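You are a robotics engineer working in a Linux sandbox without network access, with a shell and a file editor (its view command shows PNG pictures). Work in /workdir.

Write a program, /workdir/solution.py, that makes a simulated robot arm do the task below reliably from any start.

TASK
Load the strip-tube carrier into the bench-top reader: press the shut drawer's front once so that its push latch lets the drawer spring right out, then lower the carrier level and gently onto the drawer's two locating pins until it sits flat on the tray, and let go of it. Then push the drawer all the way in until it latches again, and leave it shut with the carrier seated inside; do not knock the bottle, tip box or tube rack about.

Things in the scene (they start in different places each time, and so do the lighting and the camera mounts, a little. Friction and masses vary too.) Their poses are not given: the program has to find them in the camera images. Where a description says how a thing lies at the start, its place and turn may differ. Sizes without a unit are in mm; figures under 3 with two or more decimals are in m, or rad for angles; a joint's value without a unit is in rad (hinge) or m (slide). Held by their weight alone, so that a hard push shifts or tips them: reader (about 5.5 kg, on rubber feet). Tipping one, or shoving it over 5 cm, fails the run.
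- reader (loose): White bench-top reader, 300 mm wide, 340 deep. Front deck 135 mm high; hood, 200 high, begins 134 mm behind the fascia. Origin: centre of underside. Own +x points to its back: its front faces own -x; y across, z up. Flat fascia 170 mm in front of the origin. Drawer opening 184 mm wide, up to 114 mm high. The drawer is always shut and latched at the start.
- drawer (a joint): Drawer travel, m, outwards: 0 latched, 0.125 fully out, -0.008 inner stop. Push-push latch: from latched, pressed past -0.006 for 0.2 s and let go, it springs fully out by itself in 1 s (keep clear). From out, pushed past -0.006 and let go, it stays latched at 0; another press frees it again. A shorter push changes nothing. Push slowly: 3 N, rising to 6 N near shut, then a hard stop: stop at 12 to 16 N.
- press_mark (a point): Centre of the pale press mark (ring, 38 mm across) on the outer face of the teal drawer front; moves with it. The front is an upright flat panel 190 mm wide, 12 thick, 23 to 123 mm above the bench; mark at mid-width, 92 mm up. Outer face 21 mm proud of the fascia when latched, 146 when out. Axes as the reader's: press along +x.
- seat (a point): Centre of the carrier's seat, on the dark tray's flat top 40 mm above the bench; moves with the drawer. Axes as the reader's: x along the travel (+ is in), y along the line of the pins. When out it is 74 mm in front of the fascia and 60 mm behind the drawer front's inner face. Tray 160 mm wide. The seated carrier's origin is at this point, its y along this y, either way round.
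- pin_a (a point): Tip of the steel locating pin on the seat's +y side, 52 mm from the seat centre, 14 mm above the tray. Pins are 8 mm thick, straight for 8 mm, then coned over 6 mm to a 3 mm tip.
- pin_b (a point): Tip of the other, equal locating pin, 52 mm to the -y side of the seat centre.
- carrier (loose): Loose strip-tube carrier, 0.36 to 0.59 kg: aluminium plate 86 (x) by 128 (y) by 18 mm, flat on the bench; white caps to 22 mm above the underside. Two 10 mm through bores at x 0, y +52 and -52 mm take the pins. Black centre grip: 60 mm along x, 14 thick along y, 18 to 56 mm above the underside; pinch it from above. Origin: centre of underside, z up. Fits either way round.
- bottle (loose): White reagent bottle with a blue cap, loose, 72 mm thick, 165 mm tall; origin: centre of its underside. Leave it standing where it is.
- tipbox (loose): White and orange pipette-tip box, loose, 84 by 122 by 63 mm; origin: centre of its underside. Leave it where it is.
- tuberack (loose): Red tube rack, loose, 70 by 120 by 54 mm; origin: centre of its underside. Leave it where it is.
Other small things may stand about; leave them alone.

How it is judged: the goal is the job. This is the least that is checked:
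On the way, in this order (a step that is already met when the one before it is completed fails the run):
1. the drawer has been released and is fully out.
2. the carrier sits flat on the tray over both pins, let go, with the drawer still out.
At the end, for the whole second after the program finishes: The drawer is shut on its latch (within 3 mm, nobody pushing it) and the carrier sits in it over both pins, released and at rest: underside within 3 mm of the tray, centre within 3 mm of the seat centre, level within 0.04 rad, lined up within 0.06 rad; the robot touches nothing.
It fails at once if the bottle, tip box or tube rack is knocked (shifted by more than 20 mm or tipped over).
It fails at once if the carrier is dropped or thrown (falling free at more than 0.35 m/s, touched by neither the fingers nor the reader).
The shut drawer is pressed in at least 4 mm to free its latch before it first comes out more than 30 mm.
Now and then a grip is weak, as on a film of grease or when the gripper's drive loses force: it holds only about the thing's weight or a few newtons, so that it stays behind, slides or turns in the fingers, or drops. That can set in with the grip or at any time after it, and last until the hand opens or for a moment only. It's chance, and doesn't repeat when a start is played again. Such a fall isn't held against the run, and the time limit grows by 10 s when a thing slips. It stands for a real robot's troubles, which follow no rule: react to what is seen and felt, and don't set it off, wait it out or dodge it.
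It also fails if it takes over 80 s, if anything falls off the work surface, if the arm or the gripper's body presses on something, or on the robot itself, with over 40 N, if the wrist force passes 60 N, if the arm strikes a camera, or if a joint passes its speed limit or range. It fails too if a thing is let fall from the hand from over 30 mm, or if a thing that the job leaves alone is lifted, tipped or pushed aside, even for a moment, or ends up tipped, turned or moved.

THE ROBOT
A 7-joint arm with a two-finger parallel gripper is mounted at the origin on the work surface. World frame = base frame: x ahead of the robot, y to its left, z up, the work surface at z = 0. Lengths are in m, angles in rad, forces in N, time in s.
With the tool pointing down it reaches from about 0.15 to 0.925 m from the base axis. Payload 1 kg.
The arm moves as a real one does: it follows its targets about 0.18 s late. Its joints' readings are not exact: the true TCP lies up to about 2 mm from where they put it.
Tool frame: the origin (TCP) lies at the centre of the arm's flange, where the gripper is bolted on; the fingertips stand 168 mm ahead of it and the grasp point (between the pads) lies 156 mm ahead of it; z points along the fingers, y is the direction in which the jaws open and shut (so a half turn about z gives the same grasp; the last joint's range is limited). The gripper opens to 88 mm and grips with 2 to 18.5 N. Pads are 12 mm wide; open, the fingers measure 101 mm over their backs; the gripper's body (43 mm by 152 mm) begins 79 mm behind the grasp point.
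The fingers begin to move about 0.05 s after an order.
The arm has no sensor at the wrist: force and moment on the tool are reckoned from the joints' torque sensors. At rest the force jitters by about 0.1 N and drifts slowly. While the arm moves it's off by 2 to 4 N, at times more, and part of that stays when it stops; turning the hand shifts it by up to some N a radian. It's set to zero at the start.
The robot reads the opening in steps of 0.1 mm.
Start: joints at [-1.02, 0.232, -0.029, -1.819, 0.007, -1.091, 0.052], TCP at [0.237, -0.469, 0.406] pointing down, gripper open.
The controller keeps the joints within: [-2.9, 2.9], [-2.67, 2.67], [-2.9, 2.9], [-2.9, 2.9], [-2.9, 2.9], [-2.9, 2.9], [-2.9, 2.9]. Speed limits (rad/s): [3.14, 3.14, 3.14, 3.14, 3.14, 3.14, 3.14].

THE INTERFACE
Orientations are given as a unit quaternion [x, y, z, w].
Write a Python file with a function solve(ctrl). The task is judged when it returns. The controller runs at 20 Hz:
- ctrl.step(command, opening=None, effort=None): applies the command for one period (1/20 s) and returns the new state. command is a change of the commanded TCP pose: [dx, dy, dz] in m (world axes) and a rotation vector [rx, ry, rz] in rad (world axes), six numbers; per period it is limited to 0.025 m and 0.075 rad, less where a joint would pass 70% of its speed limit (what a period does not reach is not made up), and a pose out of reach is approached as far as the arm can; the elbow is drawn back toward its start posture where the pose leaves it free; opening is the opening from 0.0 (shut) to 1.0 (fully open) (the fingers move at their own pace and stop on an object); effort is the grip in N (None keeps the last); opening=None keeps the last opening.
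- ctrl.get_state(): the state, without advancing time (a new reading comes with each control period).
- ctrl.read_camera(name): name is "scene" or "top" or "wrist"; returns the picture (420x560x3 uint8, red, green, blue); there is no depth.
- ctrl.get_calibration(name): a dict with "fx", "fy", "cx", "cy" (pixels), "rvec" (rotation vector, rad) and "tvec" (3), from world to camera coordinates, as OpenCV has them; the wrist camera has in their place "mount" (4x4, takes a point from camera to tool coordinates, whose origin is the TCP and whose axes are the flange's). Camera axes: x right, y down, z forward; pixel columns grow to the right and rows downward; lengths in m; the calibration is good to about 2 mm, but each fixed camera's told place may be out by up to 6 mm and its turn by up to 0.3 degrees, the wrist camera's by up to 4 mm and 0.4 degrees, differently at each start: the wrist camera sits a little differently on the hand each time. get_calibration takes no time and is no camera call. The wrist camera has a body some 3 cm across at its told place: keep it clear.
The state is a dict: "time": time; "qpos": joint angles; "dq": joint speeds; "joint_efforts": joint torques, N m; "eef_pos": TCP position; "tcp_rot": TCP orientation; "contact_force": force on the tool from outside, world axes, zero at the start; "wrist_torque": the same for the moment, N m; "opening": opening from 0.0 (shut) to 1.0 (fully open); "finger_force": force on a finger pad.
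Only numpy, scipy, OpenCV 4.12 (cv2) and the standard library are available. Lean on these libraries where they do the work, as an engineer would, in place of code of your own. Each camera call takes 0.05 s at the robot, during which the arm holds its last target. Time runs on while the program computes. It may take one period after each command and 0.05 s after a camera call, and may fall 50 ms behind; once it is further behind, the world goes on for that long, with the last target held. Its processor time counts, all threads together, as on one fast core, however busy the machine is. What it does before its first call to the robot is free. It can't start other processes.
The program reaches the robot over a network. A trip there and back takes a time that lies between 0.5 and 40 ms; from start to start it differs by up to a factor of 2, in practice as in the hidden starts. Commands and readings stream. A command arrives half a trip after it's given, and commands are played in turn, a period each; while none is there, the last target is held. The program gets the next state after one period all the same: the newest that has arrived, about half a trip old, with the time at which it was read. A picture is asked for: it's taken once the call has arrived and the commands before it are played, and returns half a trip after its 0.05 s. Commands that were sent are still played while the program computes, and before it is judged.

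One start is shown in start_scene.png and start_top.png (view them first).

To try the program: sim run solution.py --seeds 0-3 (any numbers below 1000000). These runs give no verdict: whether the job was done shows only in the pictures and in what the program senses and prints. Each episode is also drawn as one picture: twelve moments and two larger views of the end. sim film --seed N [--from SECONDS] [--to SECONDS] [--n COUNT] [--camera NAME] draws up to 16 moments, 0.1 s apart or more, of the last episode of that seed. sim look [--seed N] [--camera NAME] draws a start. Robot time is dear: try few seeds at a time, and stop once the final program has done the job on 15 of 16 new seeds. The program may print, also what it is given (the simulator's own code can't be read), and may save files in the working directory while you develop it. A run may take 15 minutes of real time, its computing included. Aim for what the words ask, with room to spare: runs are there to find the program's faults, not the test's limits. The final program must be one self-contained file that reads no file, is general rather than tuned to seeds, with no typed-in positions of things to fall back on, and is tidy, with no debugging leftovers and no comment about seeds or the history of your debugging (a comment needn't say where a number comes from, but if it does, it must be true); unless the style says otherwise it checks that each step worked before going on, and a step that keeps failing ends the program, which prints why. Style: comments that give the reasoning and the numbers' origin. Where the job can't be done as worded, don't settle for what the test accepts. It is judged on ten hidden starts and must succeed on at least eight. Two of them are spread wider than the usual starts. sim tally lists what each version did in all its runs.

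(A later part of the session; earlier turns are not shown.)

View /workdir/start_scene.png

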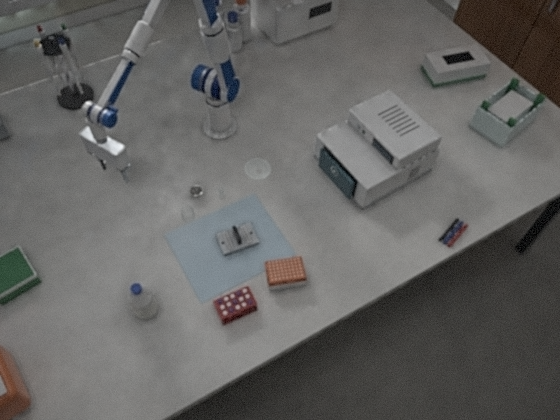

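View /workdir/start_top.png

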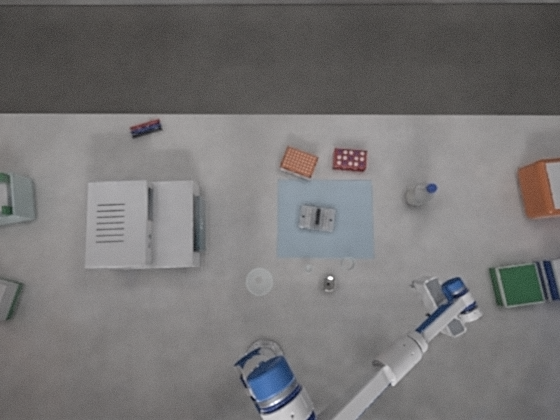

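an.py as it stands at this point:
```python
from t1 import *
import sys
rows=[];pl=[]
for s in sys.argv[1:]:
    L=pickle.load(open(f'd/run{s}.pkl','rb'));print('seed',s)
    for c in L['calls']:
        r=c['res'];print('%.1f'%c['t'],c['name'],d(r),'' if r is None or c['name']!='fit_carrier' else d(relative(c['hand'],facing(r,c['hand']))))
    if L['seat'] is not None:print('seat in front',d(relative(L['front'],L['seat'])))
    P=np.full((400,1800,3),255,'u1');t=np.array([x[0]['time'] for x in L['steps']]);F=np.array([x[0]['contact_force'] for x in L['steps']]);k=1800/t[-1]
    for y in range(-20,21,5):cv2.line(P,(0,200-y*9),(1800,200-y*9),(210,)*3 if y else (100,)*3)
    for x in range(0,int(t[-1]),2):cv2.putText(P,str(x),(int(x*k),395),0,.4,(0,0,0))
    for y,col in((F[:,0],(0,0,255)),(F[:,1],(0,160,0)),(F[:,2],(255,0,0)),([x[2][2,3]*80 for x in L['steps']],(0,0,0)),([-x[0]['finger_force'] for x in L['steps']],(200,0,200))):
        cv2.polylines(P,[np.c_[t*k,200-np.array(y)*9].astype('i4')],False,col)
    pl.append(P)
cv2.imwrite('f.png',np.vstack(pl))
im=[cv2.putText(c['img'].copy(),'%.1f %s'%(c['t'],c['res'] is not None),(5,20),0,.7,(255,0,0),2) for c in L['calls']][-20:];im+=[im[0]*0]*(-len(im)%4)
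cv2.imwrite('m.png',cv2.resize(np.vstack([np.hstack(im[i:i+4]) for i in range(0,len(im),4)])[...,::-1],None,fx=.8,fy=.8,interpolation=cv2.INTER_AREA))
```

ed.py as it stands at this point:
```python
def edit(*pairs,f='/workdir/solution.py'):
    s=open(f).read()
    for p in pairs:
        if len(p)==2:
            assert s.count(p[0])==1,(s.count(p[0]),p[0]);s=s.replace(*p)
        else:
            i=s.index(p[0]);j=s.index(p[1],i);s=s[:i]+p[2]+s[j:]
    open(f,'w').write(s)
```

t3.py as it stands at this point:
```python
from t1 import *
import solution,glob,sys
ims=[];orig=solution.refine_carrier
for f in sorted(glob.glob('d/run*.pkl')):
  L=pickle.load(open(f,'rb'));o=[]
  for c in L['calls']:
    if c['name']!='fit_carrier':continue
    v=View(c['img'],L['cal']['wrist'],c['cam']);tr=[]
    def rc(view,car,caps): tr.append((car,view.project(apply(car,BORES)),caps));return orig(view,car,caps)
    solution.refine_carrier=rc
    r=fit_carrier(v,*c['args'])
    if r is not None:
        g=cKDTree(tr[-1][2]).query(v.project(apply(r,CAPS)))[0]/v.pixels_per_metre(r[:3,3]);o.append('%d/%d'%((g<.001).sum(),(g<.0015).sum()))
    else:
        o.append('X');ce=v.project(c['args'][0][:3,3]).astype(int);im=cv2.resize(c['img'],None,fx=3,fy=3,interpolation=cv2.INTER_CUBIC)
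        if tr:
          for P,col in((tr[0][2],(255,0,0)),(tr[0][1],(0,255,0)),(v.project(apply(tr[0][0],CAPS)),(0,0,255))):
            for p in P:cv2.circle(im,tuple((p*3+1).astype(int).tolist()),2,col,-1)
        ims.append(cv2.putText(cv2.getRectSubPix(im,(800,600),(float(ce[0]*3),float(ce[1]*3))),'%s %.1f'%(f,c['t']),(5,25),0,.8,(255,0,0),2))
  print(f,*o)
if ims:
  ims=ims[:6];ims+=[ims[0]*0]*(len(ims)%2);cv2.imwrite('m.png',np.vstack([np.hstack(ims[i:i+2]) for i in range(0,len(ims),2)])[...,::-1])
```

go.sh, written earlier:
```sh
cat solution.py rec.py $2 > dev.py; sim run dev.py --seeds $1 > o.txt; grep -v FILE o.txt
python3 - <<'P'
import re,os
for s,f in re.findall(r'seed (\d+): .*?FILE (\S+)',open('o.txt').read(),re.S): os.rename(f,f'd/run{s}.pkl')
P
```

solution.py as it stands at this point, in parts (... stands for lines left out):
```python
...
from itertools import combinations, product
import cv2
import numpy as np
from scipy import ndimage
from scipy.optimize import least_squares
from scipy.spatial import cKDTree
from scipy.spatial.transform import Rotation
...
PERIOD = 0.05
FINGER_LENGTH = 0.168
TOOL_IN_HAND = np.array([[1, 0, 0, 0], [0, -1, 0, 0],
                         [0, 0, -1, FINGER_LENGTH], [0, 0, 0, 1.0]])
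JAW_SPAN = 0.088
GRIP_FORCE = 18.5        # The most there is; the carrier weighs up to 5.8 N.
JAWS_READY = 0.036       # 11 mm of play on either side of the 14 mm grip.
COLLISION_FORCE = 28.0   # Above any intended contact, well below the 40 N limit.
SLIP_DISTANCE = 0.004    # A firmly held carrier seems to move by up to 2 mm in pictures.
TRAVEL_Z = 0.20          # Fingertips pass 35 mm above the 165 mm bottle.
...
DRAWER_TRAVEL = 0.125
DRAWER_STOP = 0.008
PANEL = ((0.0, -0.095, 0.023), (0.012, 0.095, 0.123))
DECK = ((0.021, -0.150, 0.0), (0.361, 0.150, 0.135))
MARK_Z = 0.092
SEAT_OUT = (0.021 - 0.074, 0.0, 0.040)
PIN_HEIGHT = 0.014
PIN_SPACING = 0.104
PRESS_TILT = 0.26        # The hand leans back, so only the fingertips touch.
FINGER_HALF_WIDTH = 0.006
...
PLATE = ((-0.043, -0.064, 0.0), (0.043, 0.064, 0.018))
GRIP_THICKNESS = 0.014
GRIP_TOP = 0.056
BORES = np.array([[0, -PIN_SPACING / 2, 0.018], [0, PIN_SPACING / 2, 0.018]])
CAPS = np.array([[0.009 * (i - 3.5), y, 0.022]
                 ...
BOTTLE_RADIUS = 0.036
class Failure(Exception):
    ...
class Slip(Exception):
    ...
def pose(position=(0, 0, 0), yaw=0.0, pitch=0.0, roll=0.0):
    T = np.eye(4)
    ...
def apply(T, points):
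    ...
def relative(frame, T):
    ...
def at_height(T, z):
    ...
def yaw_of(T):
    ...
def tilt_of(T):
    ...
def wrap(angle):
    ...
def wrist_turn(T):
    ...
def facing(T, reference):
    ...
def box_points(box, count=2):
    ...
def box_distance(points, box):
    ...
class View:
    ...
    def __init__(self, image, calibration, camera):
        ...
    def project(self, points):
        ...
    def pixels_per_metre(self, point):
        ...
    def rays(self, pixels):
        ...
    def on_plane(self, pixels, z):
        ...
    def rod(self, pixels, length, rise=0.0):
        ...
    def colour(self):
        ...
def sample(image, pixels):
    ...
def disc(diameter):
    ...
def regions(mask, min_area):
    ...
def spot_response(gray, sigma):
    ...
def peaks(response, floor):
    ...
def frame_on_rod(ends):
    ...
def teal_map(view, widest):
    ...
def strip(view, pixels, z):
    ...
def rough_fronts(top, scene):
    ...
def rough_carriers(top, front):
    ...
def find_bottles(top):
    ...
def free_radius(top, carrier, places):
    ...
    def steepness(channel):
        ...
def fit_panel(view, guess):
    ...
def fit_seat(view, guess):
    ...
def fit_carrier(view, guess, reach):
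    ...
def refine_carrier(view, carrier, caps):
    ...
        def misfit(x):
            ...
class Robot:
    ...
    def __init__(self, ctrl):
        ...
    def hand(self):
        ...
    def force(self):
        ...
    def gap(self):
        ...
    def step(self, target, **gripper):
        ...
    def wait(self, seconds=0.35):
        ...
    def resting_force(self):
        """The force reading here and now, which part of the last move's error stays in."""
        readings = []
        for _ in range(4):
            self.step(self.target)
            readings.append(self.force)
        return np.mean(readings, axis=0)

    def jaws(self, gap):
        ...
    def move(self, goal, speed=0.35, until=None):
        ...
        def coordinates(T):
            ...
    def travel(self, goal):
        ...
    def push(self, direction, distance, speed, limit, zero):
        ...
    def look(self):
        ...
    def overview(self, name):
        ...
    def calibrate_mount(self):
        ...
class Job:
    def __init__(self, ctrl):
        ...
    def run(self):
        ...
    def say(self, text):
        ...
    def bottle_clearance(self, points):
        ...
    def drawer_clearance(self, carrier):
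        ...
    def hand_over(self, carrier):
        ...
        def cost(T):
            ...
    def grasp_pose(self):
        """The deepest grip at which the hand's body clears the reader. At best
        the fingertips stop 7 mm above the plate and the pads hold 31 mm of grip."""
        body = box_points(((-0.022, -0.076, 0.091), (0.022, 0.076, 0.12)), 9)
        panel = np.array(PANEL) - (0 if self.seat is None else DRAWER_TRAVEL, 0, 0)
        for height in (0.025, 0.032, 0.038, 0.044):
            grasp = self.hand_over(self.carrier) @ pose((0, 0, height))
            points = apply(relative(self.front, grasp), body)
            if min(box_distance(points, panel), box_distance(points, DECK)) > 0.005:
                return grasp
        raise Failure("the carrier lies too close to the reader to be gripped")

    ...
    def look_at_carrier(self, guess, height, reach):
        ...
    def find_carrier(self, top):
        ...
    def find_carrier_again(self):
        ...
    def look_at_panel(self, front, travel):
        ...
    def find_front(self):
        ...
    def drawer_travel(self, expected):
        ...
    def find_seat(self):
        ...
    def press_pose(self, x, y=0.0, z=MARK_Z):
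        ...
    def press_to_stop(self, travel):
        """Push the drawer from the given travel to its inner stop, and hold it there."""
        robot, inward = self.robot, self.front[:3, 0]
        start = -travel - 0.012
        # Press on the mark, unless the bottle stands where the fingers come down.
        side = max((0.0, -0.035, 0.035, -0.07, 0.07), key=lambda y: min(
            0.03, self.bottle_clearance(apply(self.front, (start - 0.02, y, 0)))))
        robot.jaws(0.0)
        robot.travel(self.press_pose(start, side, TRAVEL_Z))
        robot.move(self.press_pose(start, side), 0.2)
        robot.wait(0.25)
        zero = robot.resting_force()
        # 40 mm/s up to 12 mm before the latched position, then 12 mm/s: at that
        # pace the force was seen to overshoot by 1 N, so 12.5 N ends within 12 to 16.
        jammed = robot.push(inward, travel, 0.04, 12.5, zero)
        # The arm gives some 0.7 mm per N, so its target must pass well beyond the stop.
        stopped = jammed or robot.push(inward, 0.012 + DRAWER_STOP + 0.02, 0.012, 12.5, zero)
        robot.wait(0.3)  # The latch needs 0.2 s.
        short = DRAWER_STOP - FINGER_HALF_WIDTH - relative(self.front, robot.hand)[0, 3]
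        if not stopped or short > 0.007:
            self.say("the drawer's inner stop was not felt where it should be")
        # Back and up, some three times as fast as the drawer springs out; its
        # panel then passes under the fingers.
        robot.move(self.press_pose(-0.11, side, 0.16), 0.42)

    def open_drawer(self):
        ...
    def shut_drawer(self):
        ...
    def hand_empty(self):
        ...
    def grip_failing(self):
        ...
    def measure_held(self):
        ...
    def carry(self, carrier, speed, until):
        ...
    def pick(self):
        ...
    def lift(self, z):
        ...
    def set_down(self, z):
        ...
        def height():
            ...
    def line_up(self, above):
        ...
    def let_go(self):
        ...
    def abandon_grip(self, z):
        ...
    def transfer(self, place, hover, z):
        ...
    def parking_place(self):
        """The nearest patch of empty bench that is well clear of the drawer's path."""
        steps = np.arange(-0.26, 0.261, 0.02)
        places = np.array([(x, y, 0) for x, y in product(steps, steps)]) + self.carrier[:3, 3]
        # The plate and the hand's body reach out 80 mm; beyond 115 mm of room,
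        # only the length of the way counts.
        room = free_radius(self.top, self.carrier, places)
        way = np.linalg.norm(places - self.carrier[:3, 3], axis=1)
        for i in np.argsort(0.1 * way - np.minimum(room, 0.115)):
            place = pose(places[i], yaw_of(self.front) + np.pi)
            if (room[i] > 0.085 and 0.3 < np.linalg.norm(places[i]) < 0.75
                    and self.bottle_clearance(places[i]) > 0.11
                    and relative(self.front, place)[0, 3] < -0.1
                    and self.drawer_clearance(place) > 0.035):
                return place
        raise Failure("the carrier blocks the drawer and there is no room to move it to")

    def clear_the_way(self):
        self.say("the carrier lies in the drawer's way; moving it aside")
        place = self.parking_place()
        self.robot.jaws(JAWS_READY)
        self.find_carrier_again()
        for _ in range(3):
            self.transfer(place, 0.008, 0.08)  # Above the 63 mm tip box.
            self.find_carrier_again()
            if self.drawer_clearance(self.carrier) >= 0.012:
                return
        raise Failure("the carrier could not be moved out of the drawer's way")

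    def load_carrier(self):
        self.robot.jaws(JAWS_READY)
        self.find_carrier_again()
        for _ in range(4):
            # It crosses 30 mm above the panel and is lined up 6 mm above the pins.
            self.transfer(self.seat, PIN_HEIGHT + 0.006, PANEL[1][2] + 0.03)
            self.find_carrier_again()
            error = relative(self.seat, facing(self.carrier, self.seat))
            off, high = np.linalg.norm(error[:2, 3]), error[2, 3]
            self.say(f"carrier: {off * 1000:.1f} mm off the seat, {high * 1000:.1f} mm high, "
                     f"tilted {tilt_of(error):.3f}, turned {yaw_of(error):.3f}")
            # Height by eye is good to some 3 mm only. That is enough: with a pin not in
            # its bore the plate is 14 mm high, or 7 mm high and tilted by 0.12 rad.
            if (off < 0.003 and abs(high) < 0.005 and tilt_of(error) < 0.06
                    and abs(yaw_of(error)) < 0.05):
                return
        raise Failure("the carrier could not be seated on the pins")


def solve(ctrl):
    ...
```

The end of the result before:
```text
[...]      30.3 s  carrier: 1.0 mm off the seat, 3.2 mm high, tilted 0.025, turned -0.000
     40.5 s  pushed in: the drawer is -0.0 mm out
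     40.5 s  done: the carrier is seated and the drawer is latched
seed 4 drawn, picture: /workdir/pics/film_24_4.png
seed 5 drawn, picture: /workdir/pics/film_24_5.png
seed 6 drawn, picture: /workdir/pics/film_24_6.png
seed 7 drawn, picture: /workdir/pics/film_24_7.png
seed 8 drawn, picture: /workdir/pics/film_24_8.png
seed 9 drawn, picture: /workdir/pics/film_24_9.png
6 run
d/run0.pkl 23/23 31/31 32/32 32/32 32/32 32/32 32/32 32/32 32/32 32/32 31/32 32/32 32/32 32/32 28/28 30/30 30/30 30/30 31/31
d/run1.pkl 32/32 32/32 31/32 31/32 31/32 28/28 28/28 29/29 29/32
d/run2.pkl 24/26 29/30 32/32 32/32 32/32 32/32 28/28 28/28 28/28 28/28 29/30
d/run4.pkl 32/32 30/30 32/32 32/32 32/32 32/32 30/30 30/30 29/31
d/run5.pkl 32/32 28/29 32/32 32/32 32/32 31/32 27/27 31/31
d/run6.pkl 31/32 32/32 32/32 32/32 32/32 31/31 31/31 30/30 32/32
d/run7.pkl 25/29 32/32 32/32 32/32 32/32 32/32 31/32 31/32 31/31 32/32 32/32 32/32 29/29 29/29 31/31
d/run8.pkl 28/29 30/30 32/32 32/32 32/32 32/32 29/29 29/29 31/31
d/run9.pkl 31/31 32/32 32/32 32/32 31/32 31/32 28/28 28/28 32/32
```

```bash
cd /workdir; python3 an.py 4 5 7
```

View /workdir/f.png

View /workdir/m.png

```text
seed 4
4.8 fit_panel [0.4913 0.1991 0.     1.3657 0.     0.    ] 
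7.1 fit_carrier [ 0.5021 -0.129   0.0042 -2.7053 -0.0481  0.011 ] [-0.0061  0.002  -0.1964  0.0181 -0.0463  0.0113]
14.2 fit_panel [0.465  0.0768 0.     1.3659 0.     0.    ] 
15.1 fit_seat [ 0.4783  0.1471  0.0407 -1.7727  0.      0.    ] 
17.7 fit_carrier [ 0.5029 -0.1286  0.0023  0.4338  0.0062 -0.005 ] [-0.0013 -0.0011 -0.1137 -0.0025 -0.0055  0.0044]
19.8 fit_carrier [ 0.5029 -0.1289  0.0012  0.4376  0.028   0.0023] [-0.0006 -0.0001 -0.0264  0.0038 -0.0195 -0.0065]
20.6 fit_carrier [ 0.5028 -0.1291  0.0161  0.4373  0.0248 -0.0021] [-0.0006 -0.     -0.0265  0.0037 -0.0166 -0.0024]
22.2 fit_carrier [ 0.5028 -0.1291  0.153   0.4375 -0.0001 -0.0002] [-0.0007  0.     -0.0266  0.0038 -0.0141 -0.0015]
24.3 fit_carrier [ 0.478   0.1461  0.1536  1.3689 -0.0042  0.0016] [-0.001  -0.     -0.0267  0.0042 -0.0079 -0.0028]
25.8 fit_carrier [ 0.4781  0.1461  0.0616  1.3667  0.0002 -0.0039] [-0.0011  0.0001 -0.0267  0.0023 -0.0064  0.001 ]
26.5 fit_carrier [ 0.4783  0.1472  0.0604  1.3687  0.0009 -0.0012] [-0.001   0.0001 -0.0267  0.0019 -0.0073  0.0023]
30.8 fit_carrier [ 0.4788  0.147   0.0427  1.3672  0.0001 -0.0133] [-0.0007  0.0005 -0.1082 -0.0021  0.0018  0.0143]
40.7 fit_panel [0.4918 0.1992 0.     1.3666 0.     0.    ] 
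seat in front [-0.0536  0.0021  0.0407 -3.1384  0.      0.    ]
seed 5
5.0 fit_panel [0.4791 0.2651 0.     1.4626 0.     0.    ] 
8.2 fit_carrier [ 0.4367 -0.2528  0.0044 -0.8652 -0.0235 -0.0092] [ 0.0028 -0.0016 -0.1965 -0.0268 -0.0217 -0.0094]
16.1 fit_panel [0.4654 0.1404 0.     1.4611 0.     0.    ] 
17.0 fit_seat [ 0.4723  0.213   0.0399 -1.6797  0.      0.    ] 
20.5 fit_carrier [ 0.4367 -0.2528  0.0026 -0.8669 -0.0237 -0.0032] [-0.0012 -0.0002 -0.1137 -0.0017 -0.0207 -0.0039]
22.5 fit_carrier [ 0.4368 -0.2525  0.0018 -0.8677 -0.0188  0.0006] [-0.0008  0.0003 -0.0266 -0.001   0.0062  0.0041]
23.3 fit_carrier [ 0.4363 -0.2523  0.0163  2.2721  0.0183 -0.0001] [-0.0008  0.0003 -0.0267 -0.0026  0.0063  0.0036]
24.8 fit_carrier [ 0.4364 -0.2524  0.1532  2.2739  0.0011  0.0011] [-0.0008  0.0003 -0.0267 -0.0022  0.006   0.003 ]
28.2 fit_carrier [ 0.4718  0.2124  0.1536 -1.6757 -0.0026 -0.0178] [-0.0009 -0.0002 -0.0269  0.0024  0.0052 -0.0148]
29.7 fit_carrier [0.4724 0.2123 0.0608 1.463  0.0128 0.0027] [-0.0007 -0.0003 -0.0271  0.004  -0.0061 -0.018 ]
33.8 fit_carrier [0.4718 0.2117 0.0432 1.4558 0.0295 0.0258] [-0.0001 -0.0007 -0.1082 -0.0074 -0.0269 -0.0253]
43.7 fit_panel [0.4797 0.2654 0.     1.4614 0.     0.    ] 
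seat in front [-0.0525  0.0011  0.0399  3.1409  0.      0.    ]
seed 7
5.0 fit_panel [0.5453 0.2253 0.     1.4402 0.     0.    ] 
7.5 fit_carrier [ 0.4566 -0.0695  0.004  -0.1646 -0.0201 -0.0345] [-0.0004  0.0004 -0.1967  0.0461 -0.0187 -0.0343]
15.2 fit_panel [0.5277 0.1009 0.     1.4376 0.     0.    ] 
16.1 fit_seat [ 0.5367  0.1722  0.0405 -1.7025  0.      0.    ] 
19.6 fit_carrier [ 0.4571 -0.0686  0.0017 -0.1678 -0.0145 -0.0058] [-0.0009  0.0021 -0.1143 -0.0021 -0.0112 -0.0058]
21.6 fit_carrier [ 0.4573 -0.069   0.001  -0.1677 -0.0125 -0.0003] [ 0.      0.0004 -0.0263 -0.0001  0.0037  0.0054]
22.4 fit_carrier [ 0.4574 -0.0695  0.002  -0.1635 -0.0124 -0.0089] [-0.0002  0.0003 -0.0402  0.0042  0.0034 -0.0029]
25.3 fit_carrier [ 0.4563 -0.0695  0.0025 -0.1657  0.0178 -0.0046] [-0.0021  0.0012 -0.1067 -0.0013  0.0191 -0.004 ]
27.3 fit_carrier [ 0.457  -0.0699  0.0011 -0.1667 -0.0034  0.0012] [ 0.0002  0.0004 -0.0272 -0.0011 -0.0191  0.0054]
28.1 fit_carrier [ 0.4562 -0.0703  0.0022 -0.1572 -0.0086 -0.0091] [ 0.0003  0.0002 -0.0407  0.008  -0.0256 -0.0046]
30.8 fit_carrier [ 0.4557 -0.0702  0.0021  2.9769 -0.0133 -0.0072] [-0.0028  0.0006 -0.1082 -0.0078  0.0143  0.0075]
32.9 fit_carrier [ 0.4565 -0.0711  0.0012 -0.1643 -0.0039  0.003 ] [ 0.0003  0.     -0.0268  0.0003 -0.0151 -0.0044]
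33.7 fit_carrier [ 0.4559 -0.0711  0.0155 -0.163  -0.0067  0.0035] [ 0.0004  0.0001 -0.0269  0.0018 -0.0192 -0.0038]
35.2 fit_carrier [ 0.456  -0.0714  0.1532 -0.1643 -0.005  -0.0033] [ 0.0004 -0.     -0.0269  0.0022 -0.0235 -0.0069]
37.6 fit_carrier [ 0.5365  0.1709  0.1543  1.4389 -0.0026 -0.0078] [ 0.0008  0.0001 -0.0266  0.0006 -0.019   0.0009]
39.1 fit_carrier [ 0.537   0.1711  0.0618  1.4364 -0.0029 -0.0072] [ 0.0007  0.0003 -0.0265 -0.0023 -0.0148  0.0077]
39.8 fit_carrier [0.5362 0.172  0.0598 1.4408 0.0014 0.0045] [ 0.0008  0.0002 -0.0265 -0.0006 -0.0157  0.0039]
44.2 fit_carrier [ 0.5378  0.1723  0.043  -1.7003 -0.0042  0.0074] [-0.0015  0.0004 -0.1086  0.0006 -0.0024  0.0084]
54.3 fit_panel [0.5456 0.2247 0.     1.4404 0.     0.    ] 
seat in front [-0.0538  0.0016  0.0405  3.1405  0.      0.    ]
```

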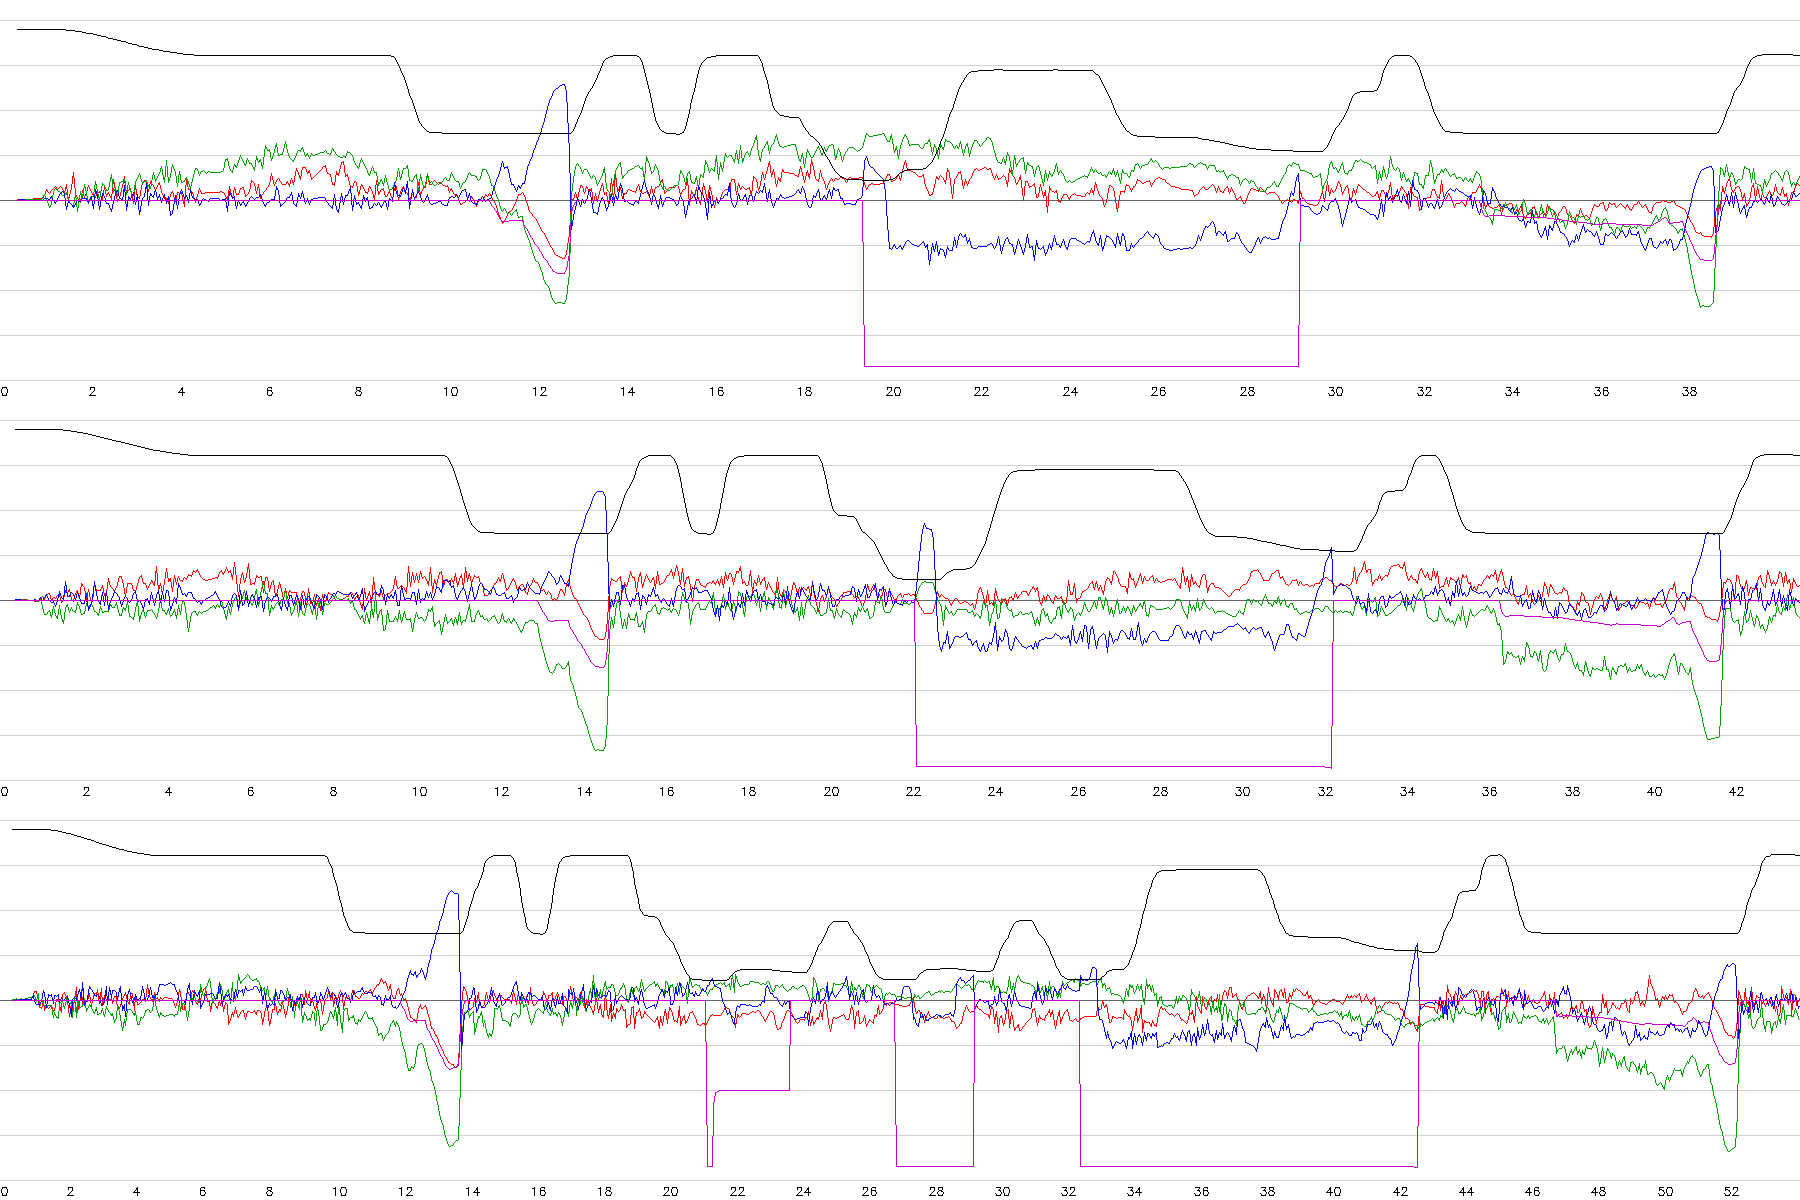

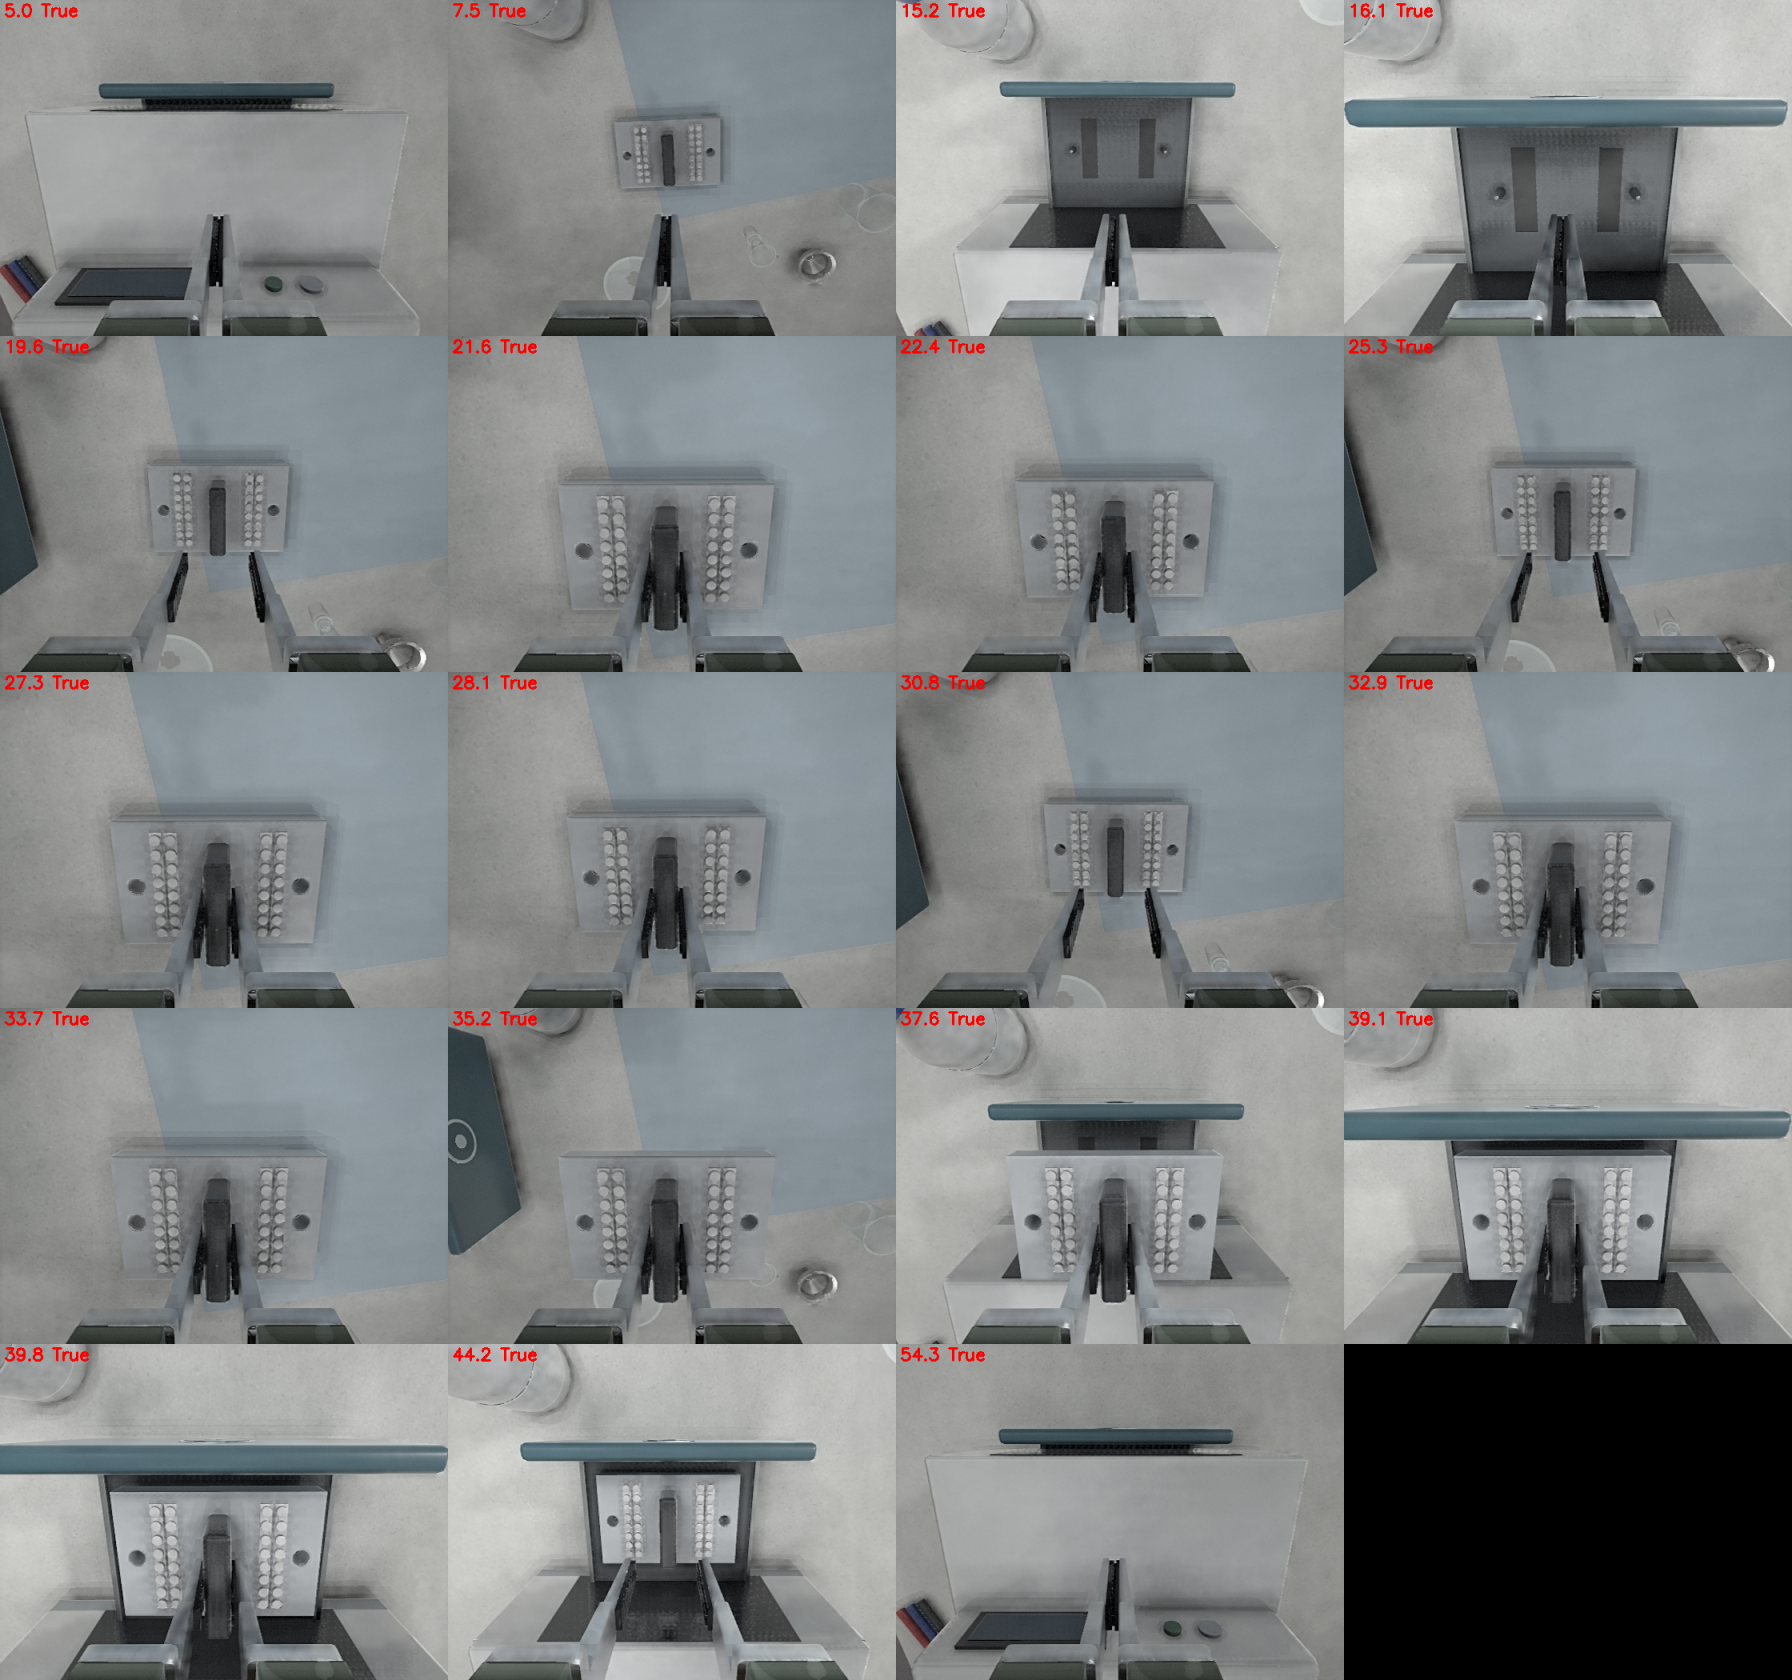

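```bash
cd /workdir; python3 - <<'E'
from ed import edit
edit(('abs(high) < 0.005 and tilt_of(error) < 0.06','abs(high) < 0.006 and tilt_of(error) < 0.08'),
("""            # Height by eye is good to some 3 mm only. That is enough: with a pin not in
            # its bore the plate is 14 mm high, or 7 mm high and tilted by 0.12 rad.
""","""            # From this range a seated carrier reads 2 to 3 mm high. With the pins not in
            # their bores it would be 14 mm higher; with one in, 7 mm and tilted 0.12 rad.
"""),
('        # 40 mm/s up to 12 mm','        robot.wait(0.3)  # The latch','''        # 40 mm/s up to 12 mm before the latched position, 12 mm/s until the force
        # rises above the spring's 6 N, then 5 mm/s so that it ends within 12 to 16 N.
        # The arm gives under load, so its target may pass the stop by 20 mm.
        for end, speed, limit in ((-0.012, 0.04, 11.0), (DRAWER_STOP + 0.02, 0.012, 9.0),
                                  (DRAWER_STOP + 0.02, 0.005, 12.3)):
            distance = end - FINGER_HALF_WIDTH - relative(self.front, robot.target)[0, 3]
            stopped = robot.push(inward, distance, speed, limit, zero)
'''),
('place = pose(places[i], yaw_of(self.front) + np.pi)','place = pose(places[i], yaw_of(self.hand_over(self.carrier)))'),
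('''        place = self.parking_place()
        self.robot.jaws(JAWS_READY)
        self.find_carrier_again()
        for _ in range(3):''','''        self.robot.jaws(JAWS_READY)
        self.find_carrier_again()
        place = self.parking_place()
        for _ in range(4):'''),
('''        for _ in range(4):
            # It crosses''','''        for _ in range(5):
            # It crosses'''),
('''        for height in (0.025, 0.032, 0.038, 0.044):
            grasp = self.hand_over(self.carrier) @''','''        carrier = self.carrier
        if tilt_of(carrier) < 0.06:  # Within the camera's error: it lies flat.
            carrier = pose(carrier[:3, 3], yaw_of(carrier))
        for height in (0.025, 0.032, 0.038, 0.044):
            grasp = self.hand_over(carrier) @'''),
('"""The force reading here and now, which part of the last move\'s error stays in."""','"""A fresh zero for the force, since part of each move\'s error stays in it."""'),
)
E
rm -f lk.txt; for s in $(seq 100 135); do sim look --seed $s --camera top >> lk.txt; done; python3 -c "
import cv2,numpy as np
im=[cv2.putText(cv2.imread(l.split()[1])[100:330,70:450].copy(),str(100+i),(5,220),0,.7,(0,0,255),2) for i,l in enumerate(open('lk.txt'))];im+=[im[0]*0]*4
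cv2.imwrite('m.png',np.vstack([np.hstack(im[r*5:r*5+5]) for r in range(8)]))"
cat > inj.py <<'E'

# ---- test: first placement deliberately beside the pins, set down gently and released there
_tr=Job.transfer
def _t(self,place,hover,z):
    if self.seat is not None and not hasattr(self,'_x'):
        self._x=1;p=place@pose((-.008,.004,0),.2)
        self.pick();self.lift(z);self.carry(at_height(p,z),.25,None);self.line_up(p@pose((0,0,hover)));print('left high by',self.set_down(p[2,3]));self.let_go()
    else:_tr(self,place@pose((0.0055,0,0)) if self.seat is not None else place,hover,z)
Job.transfer=_t
E
bash go.sh 10-11 inj.py
```

View /workdir/m.png

```text
seed 10: ran (57.31 s, 0.82 s of it while the program computed)
  peaks (forces smoothed over 0.04 s; joint_speed as a share of its limit): {'wrist_N': 17.21, 'joint_speed': 0.48}
  printed:
     16.5 s  pressed: the drawer is 124.9 mm out
    left high by 0.014218595385120728
     34.2 s  carrier: 22.9 mm off the seat, 10.8 mm high, tilted 0.218, turned 0.067
     45.9 s  carrier: 0.9 mm off the seat, 2.2 mm high, tilted 0.012, turned 0.001
     56.0 s  pushed in: the drawer is -0.3 mm out
     56.0 s  done: the carrier is seated and the drawer is latched
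seed 11: ran (58.08 s, 0.9 s of it while the program computed)
  peaks (forces smoothed over 0.04 s; joint_speed as a share of its limit): {'wrist_N': 16.01, 'joint_speed': 0.55}
  printed:
     14.5 s  pressed: the drawer is 125.1 mm out
    left high by 0.014064870006728153
     29.9 s  carrier: 17.6 mm off the seat, 12.2 mm high, tilted 0.242, turned 0.119
     38.0 s  the carrier stopped high; lifting it
     40.7 s  the carrier stopped high; lifting it
     46.6 s  carrier: 2.0 mm off the seat, 2.5 mm high, tilted 0.025, turned 0.003
     56.7 s  pushed in: the drawer is -0.3 mm out
     56.7 s  done: the carrier is seated and the drawer is latched
seed 10 drawn, picture: /workdir/pics/film_26_10.png
seed 11 drawn, picture: /workdir/pics/film_26_11.png
2 run
```

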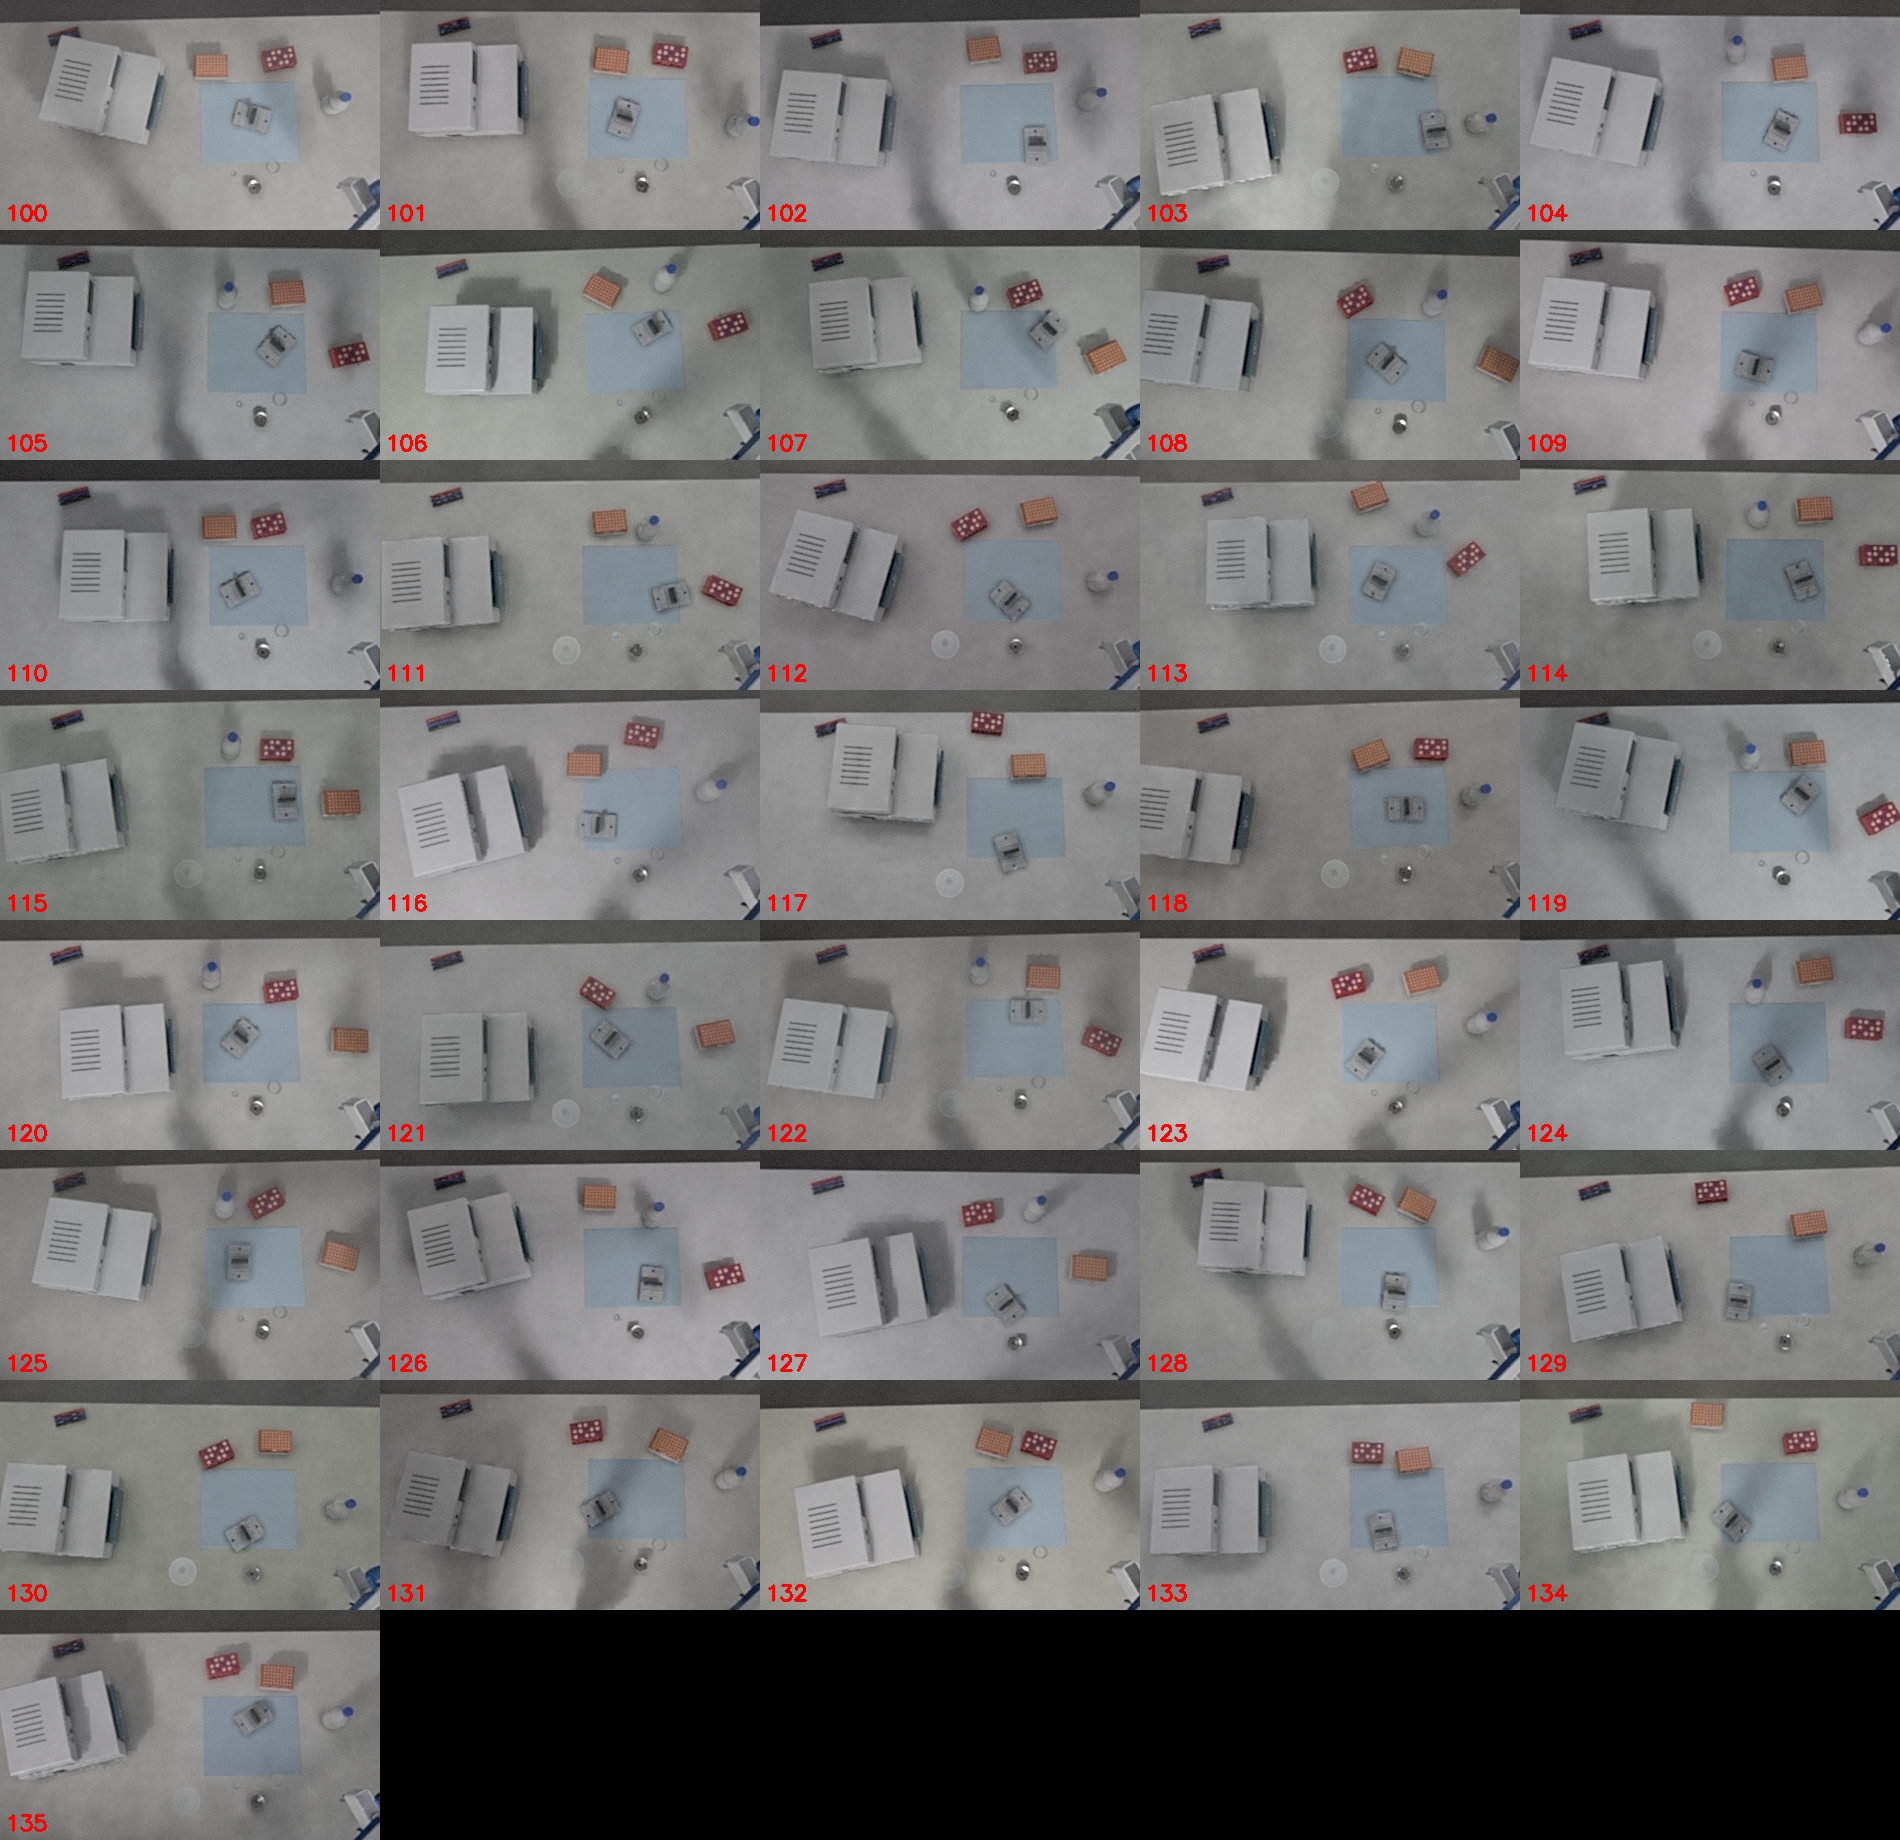

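```bash
cd /workdir; bash go.sh 134,116,107,103,131,122; python3 t3.py | grep -E 'X|run1..'; sim tally
```

```text
seed 134: ran (5.64 s)
  peaks (forces smoothed over 0.04 s; joint_speed as a share of its limit): {'wrist_N': 0.2, 'joint_speed': 0.32}
  printed:
      4.3 s  stopped: the drawer's teal front was not found
seed 116: ran (43.14 s, 0.47 s of it while the program computed)
  peaks (forces smoothed over 0.04 s; joint_speed as a share of its limit): {'wrist_N': 13.23, 'joint_speed': 0.57}
  printed:
     15.3 s  pressed: the drawer is 125.7 mm out
     31.5 s  carrier: 1.4 mm off the seat, 2.4 mm high, tilted 0.014, turned -0.021
     41.8 s  pushed in: the drawer is -0.4 mm out
     41.8 s  done: the carrier is seated and the drawer is latched
seed 107: ran (46.86 s, 0.56 s of it while the program computed)
  peaks (forces smoothed over 0.04 s; joint_speed as a share of its limit): {'wrist_N': 13.17, 'joint_speed': 0.34}
  printed:
     15.9 s  pressed: the drawer is 124.8 mm out
     34.8 s  carrier: 1.8 mm off the seat, 2.6 mm high, tilted 0.030, turned 0.008
     45.5 s  pushed in: the drawer is -0.7 mm out
     45.5 s  done: the carrier is seated and the drawer is latched
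seed 103: ran (50.53 s, 0.53 s of it while the program computed)
  peaks (forces smoothed over 0.04 s; joint_speed as a share of its limit): {'wrist_N': 14.79, 'joint_speed': 0.51}
  printed:
     17.0 s  pressed: the drawer is 125.4 mm out
     38.6 s  carrier: 0.2 mm off the seat, 2.4 mm high, tilted 0.008, turned -0.010
     49.2 s  pushed in: the drawer is -0.7 mm out
     49.2 s  done: the carrier is seated and the drawer is latched
seed 131: ran (41.38 s, 0.35 s of it while the program computed)
  peaks (forces smoothed over 0.04 s; joint_speed as a share of its limit): {'wrist_N': 16.9, 'joint_speed': 0.51}
  printed:
     14.2 s  pressed: the drawer is 125.0 mm out
     30.0 s  carrier: 0.8 mm off the seat, 3.0 mm high, tilted 0.017, turned 0.003
     40.0 s  pushed in: the drawer is -0.2 mm out
     40.0 s  done: the carrier is seated and the drawer is latched
seed 122: ran (46.38 s, 0.78 s of it while the program computed)
  peaks (forces smoothed over 0.04 s; joint_speed as a share of its limit): {'wrist_N': 15.73, 'joint_speed': 0.57}
  printed:
     16.0 s  pressed: the drawer is 124.5 mm out
     35.0 s  carrier: 0.9 mm off the seat, 2.3 mm high, tilted 0.006, turned -0.002
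     45.0 s  pushed in: the drawer is -0.1 mm out
     45.0 s  done: the carrier is seated and the drawer is latched
seed 103 drawn, picture: /workdir/pics/film_32_103.png
seed 107 drawn, picture: /workdir/pics/film_32_107.png
seed 116 drawn, picture: /workdir/pics/film_32_116.png
seed 122 drawn, picture: /workdir/pics/film_32_122.png
seed 131 drawn, picture: /workdir/pics/film_32_131.png
seed 134 drawn, picture: /workdir/pics/film_32_134.png
6 run
d/run1.pkl 32/32 32/32 31/32 31/32 31/32 28/28 28/28 29/29 29/32
d/run10.pkl 23/25 31/32 32/32 32/32 32/32 28/28 28/28 28/28 25/26 31/31 31/31 32/32 30/30 28/28 28/28 30/31
d/run103.pkl 26/26 32/32 32/32 32/32 32/32 32/32 27/27 28/28 29/30
d/run107.pkl 31/32 32/32 32/32 32/32 32/32 32/32 29/29 30/30 31/31
d/run11.pkl 31/31 32/32 31/32 31/32 31/31 28/28 28/28 27/28 30/30 29/29 31/32 28/28 29/29 29/29 30/30 30/30 29/29 28/28 29/29
d/run116.pkl 32/32 29/30 30/32 30/32 30/31 30/30 28/28 32/32
d/run122.pkl 32/32 31/31 32/32 32/32 32/32 31/31 28/28 28/28 30/31
d/run131.pkl 31/31 31/32 31/31 30/31 31/31 31/32 28/28 28/28 30/30
d/run134.pkl
version 1, p0.py: 2 runs, on seeds 0-1; peak wrist force 0 N, highest fall 0 mm, largest shift of a thing to be left alone 0 mm
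version 2, p0.py: 12 runs, on seeds 0-11; peak wrist force 0 N, highest fall 0 mm, largest shift of a thing to be left alone 0 mm
version 3, p1.py: 1 runs, on seeds 3; peak wrist force 11 N, highest fall 0 mm, largest shift of a thing to be left alone 0 mm
version 4, dev.py: 3 runs, on seeds 0-2; peak wrist force 20 N, highest fall 0 mm, largest shift of a thing to be left alone 0 mm
version 5, dev.py: 6 runs, on seeds 4-9; peak wrist force 21 N, highest fall 0 mm, largest shift of a thing to be left alone 0 mm
version 6, dev.py: 2 runs, on seeds 10-11; peak wrist force 17 N, highest fall 0 mm, largest shift of a thing to be left alone 0 mm
version 7, dev.py: 6 runs, on seeds 103,107,116,122,131,134; peak wrist force 17 N, highest fall 0 mm, largest shift of a thing to be left alone 0 mm
The program as it stands hasn't run.
```

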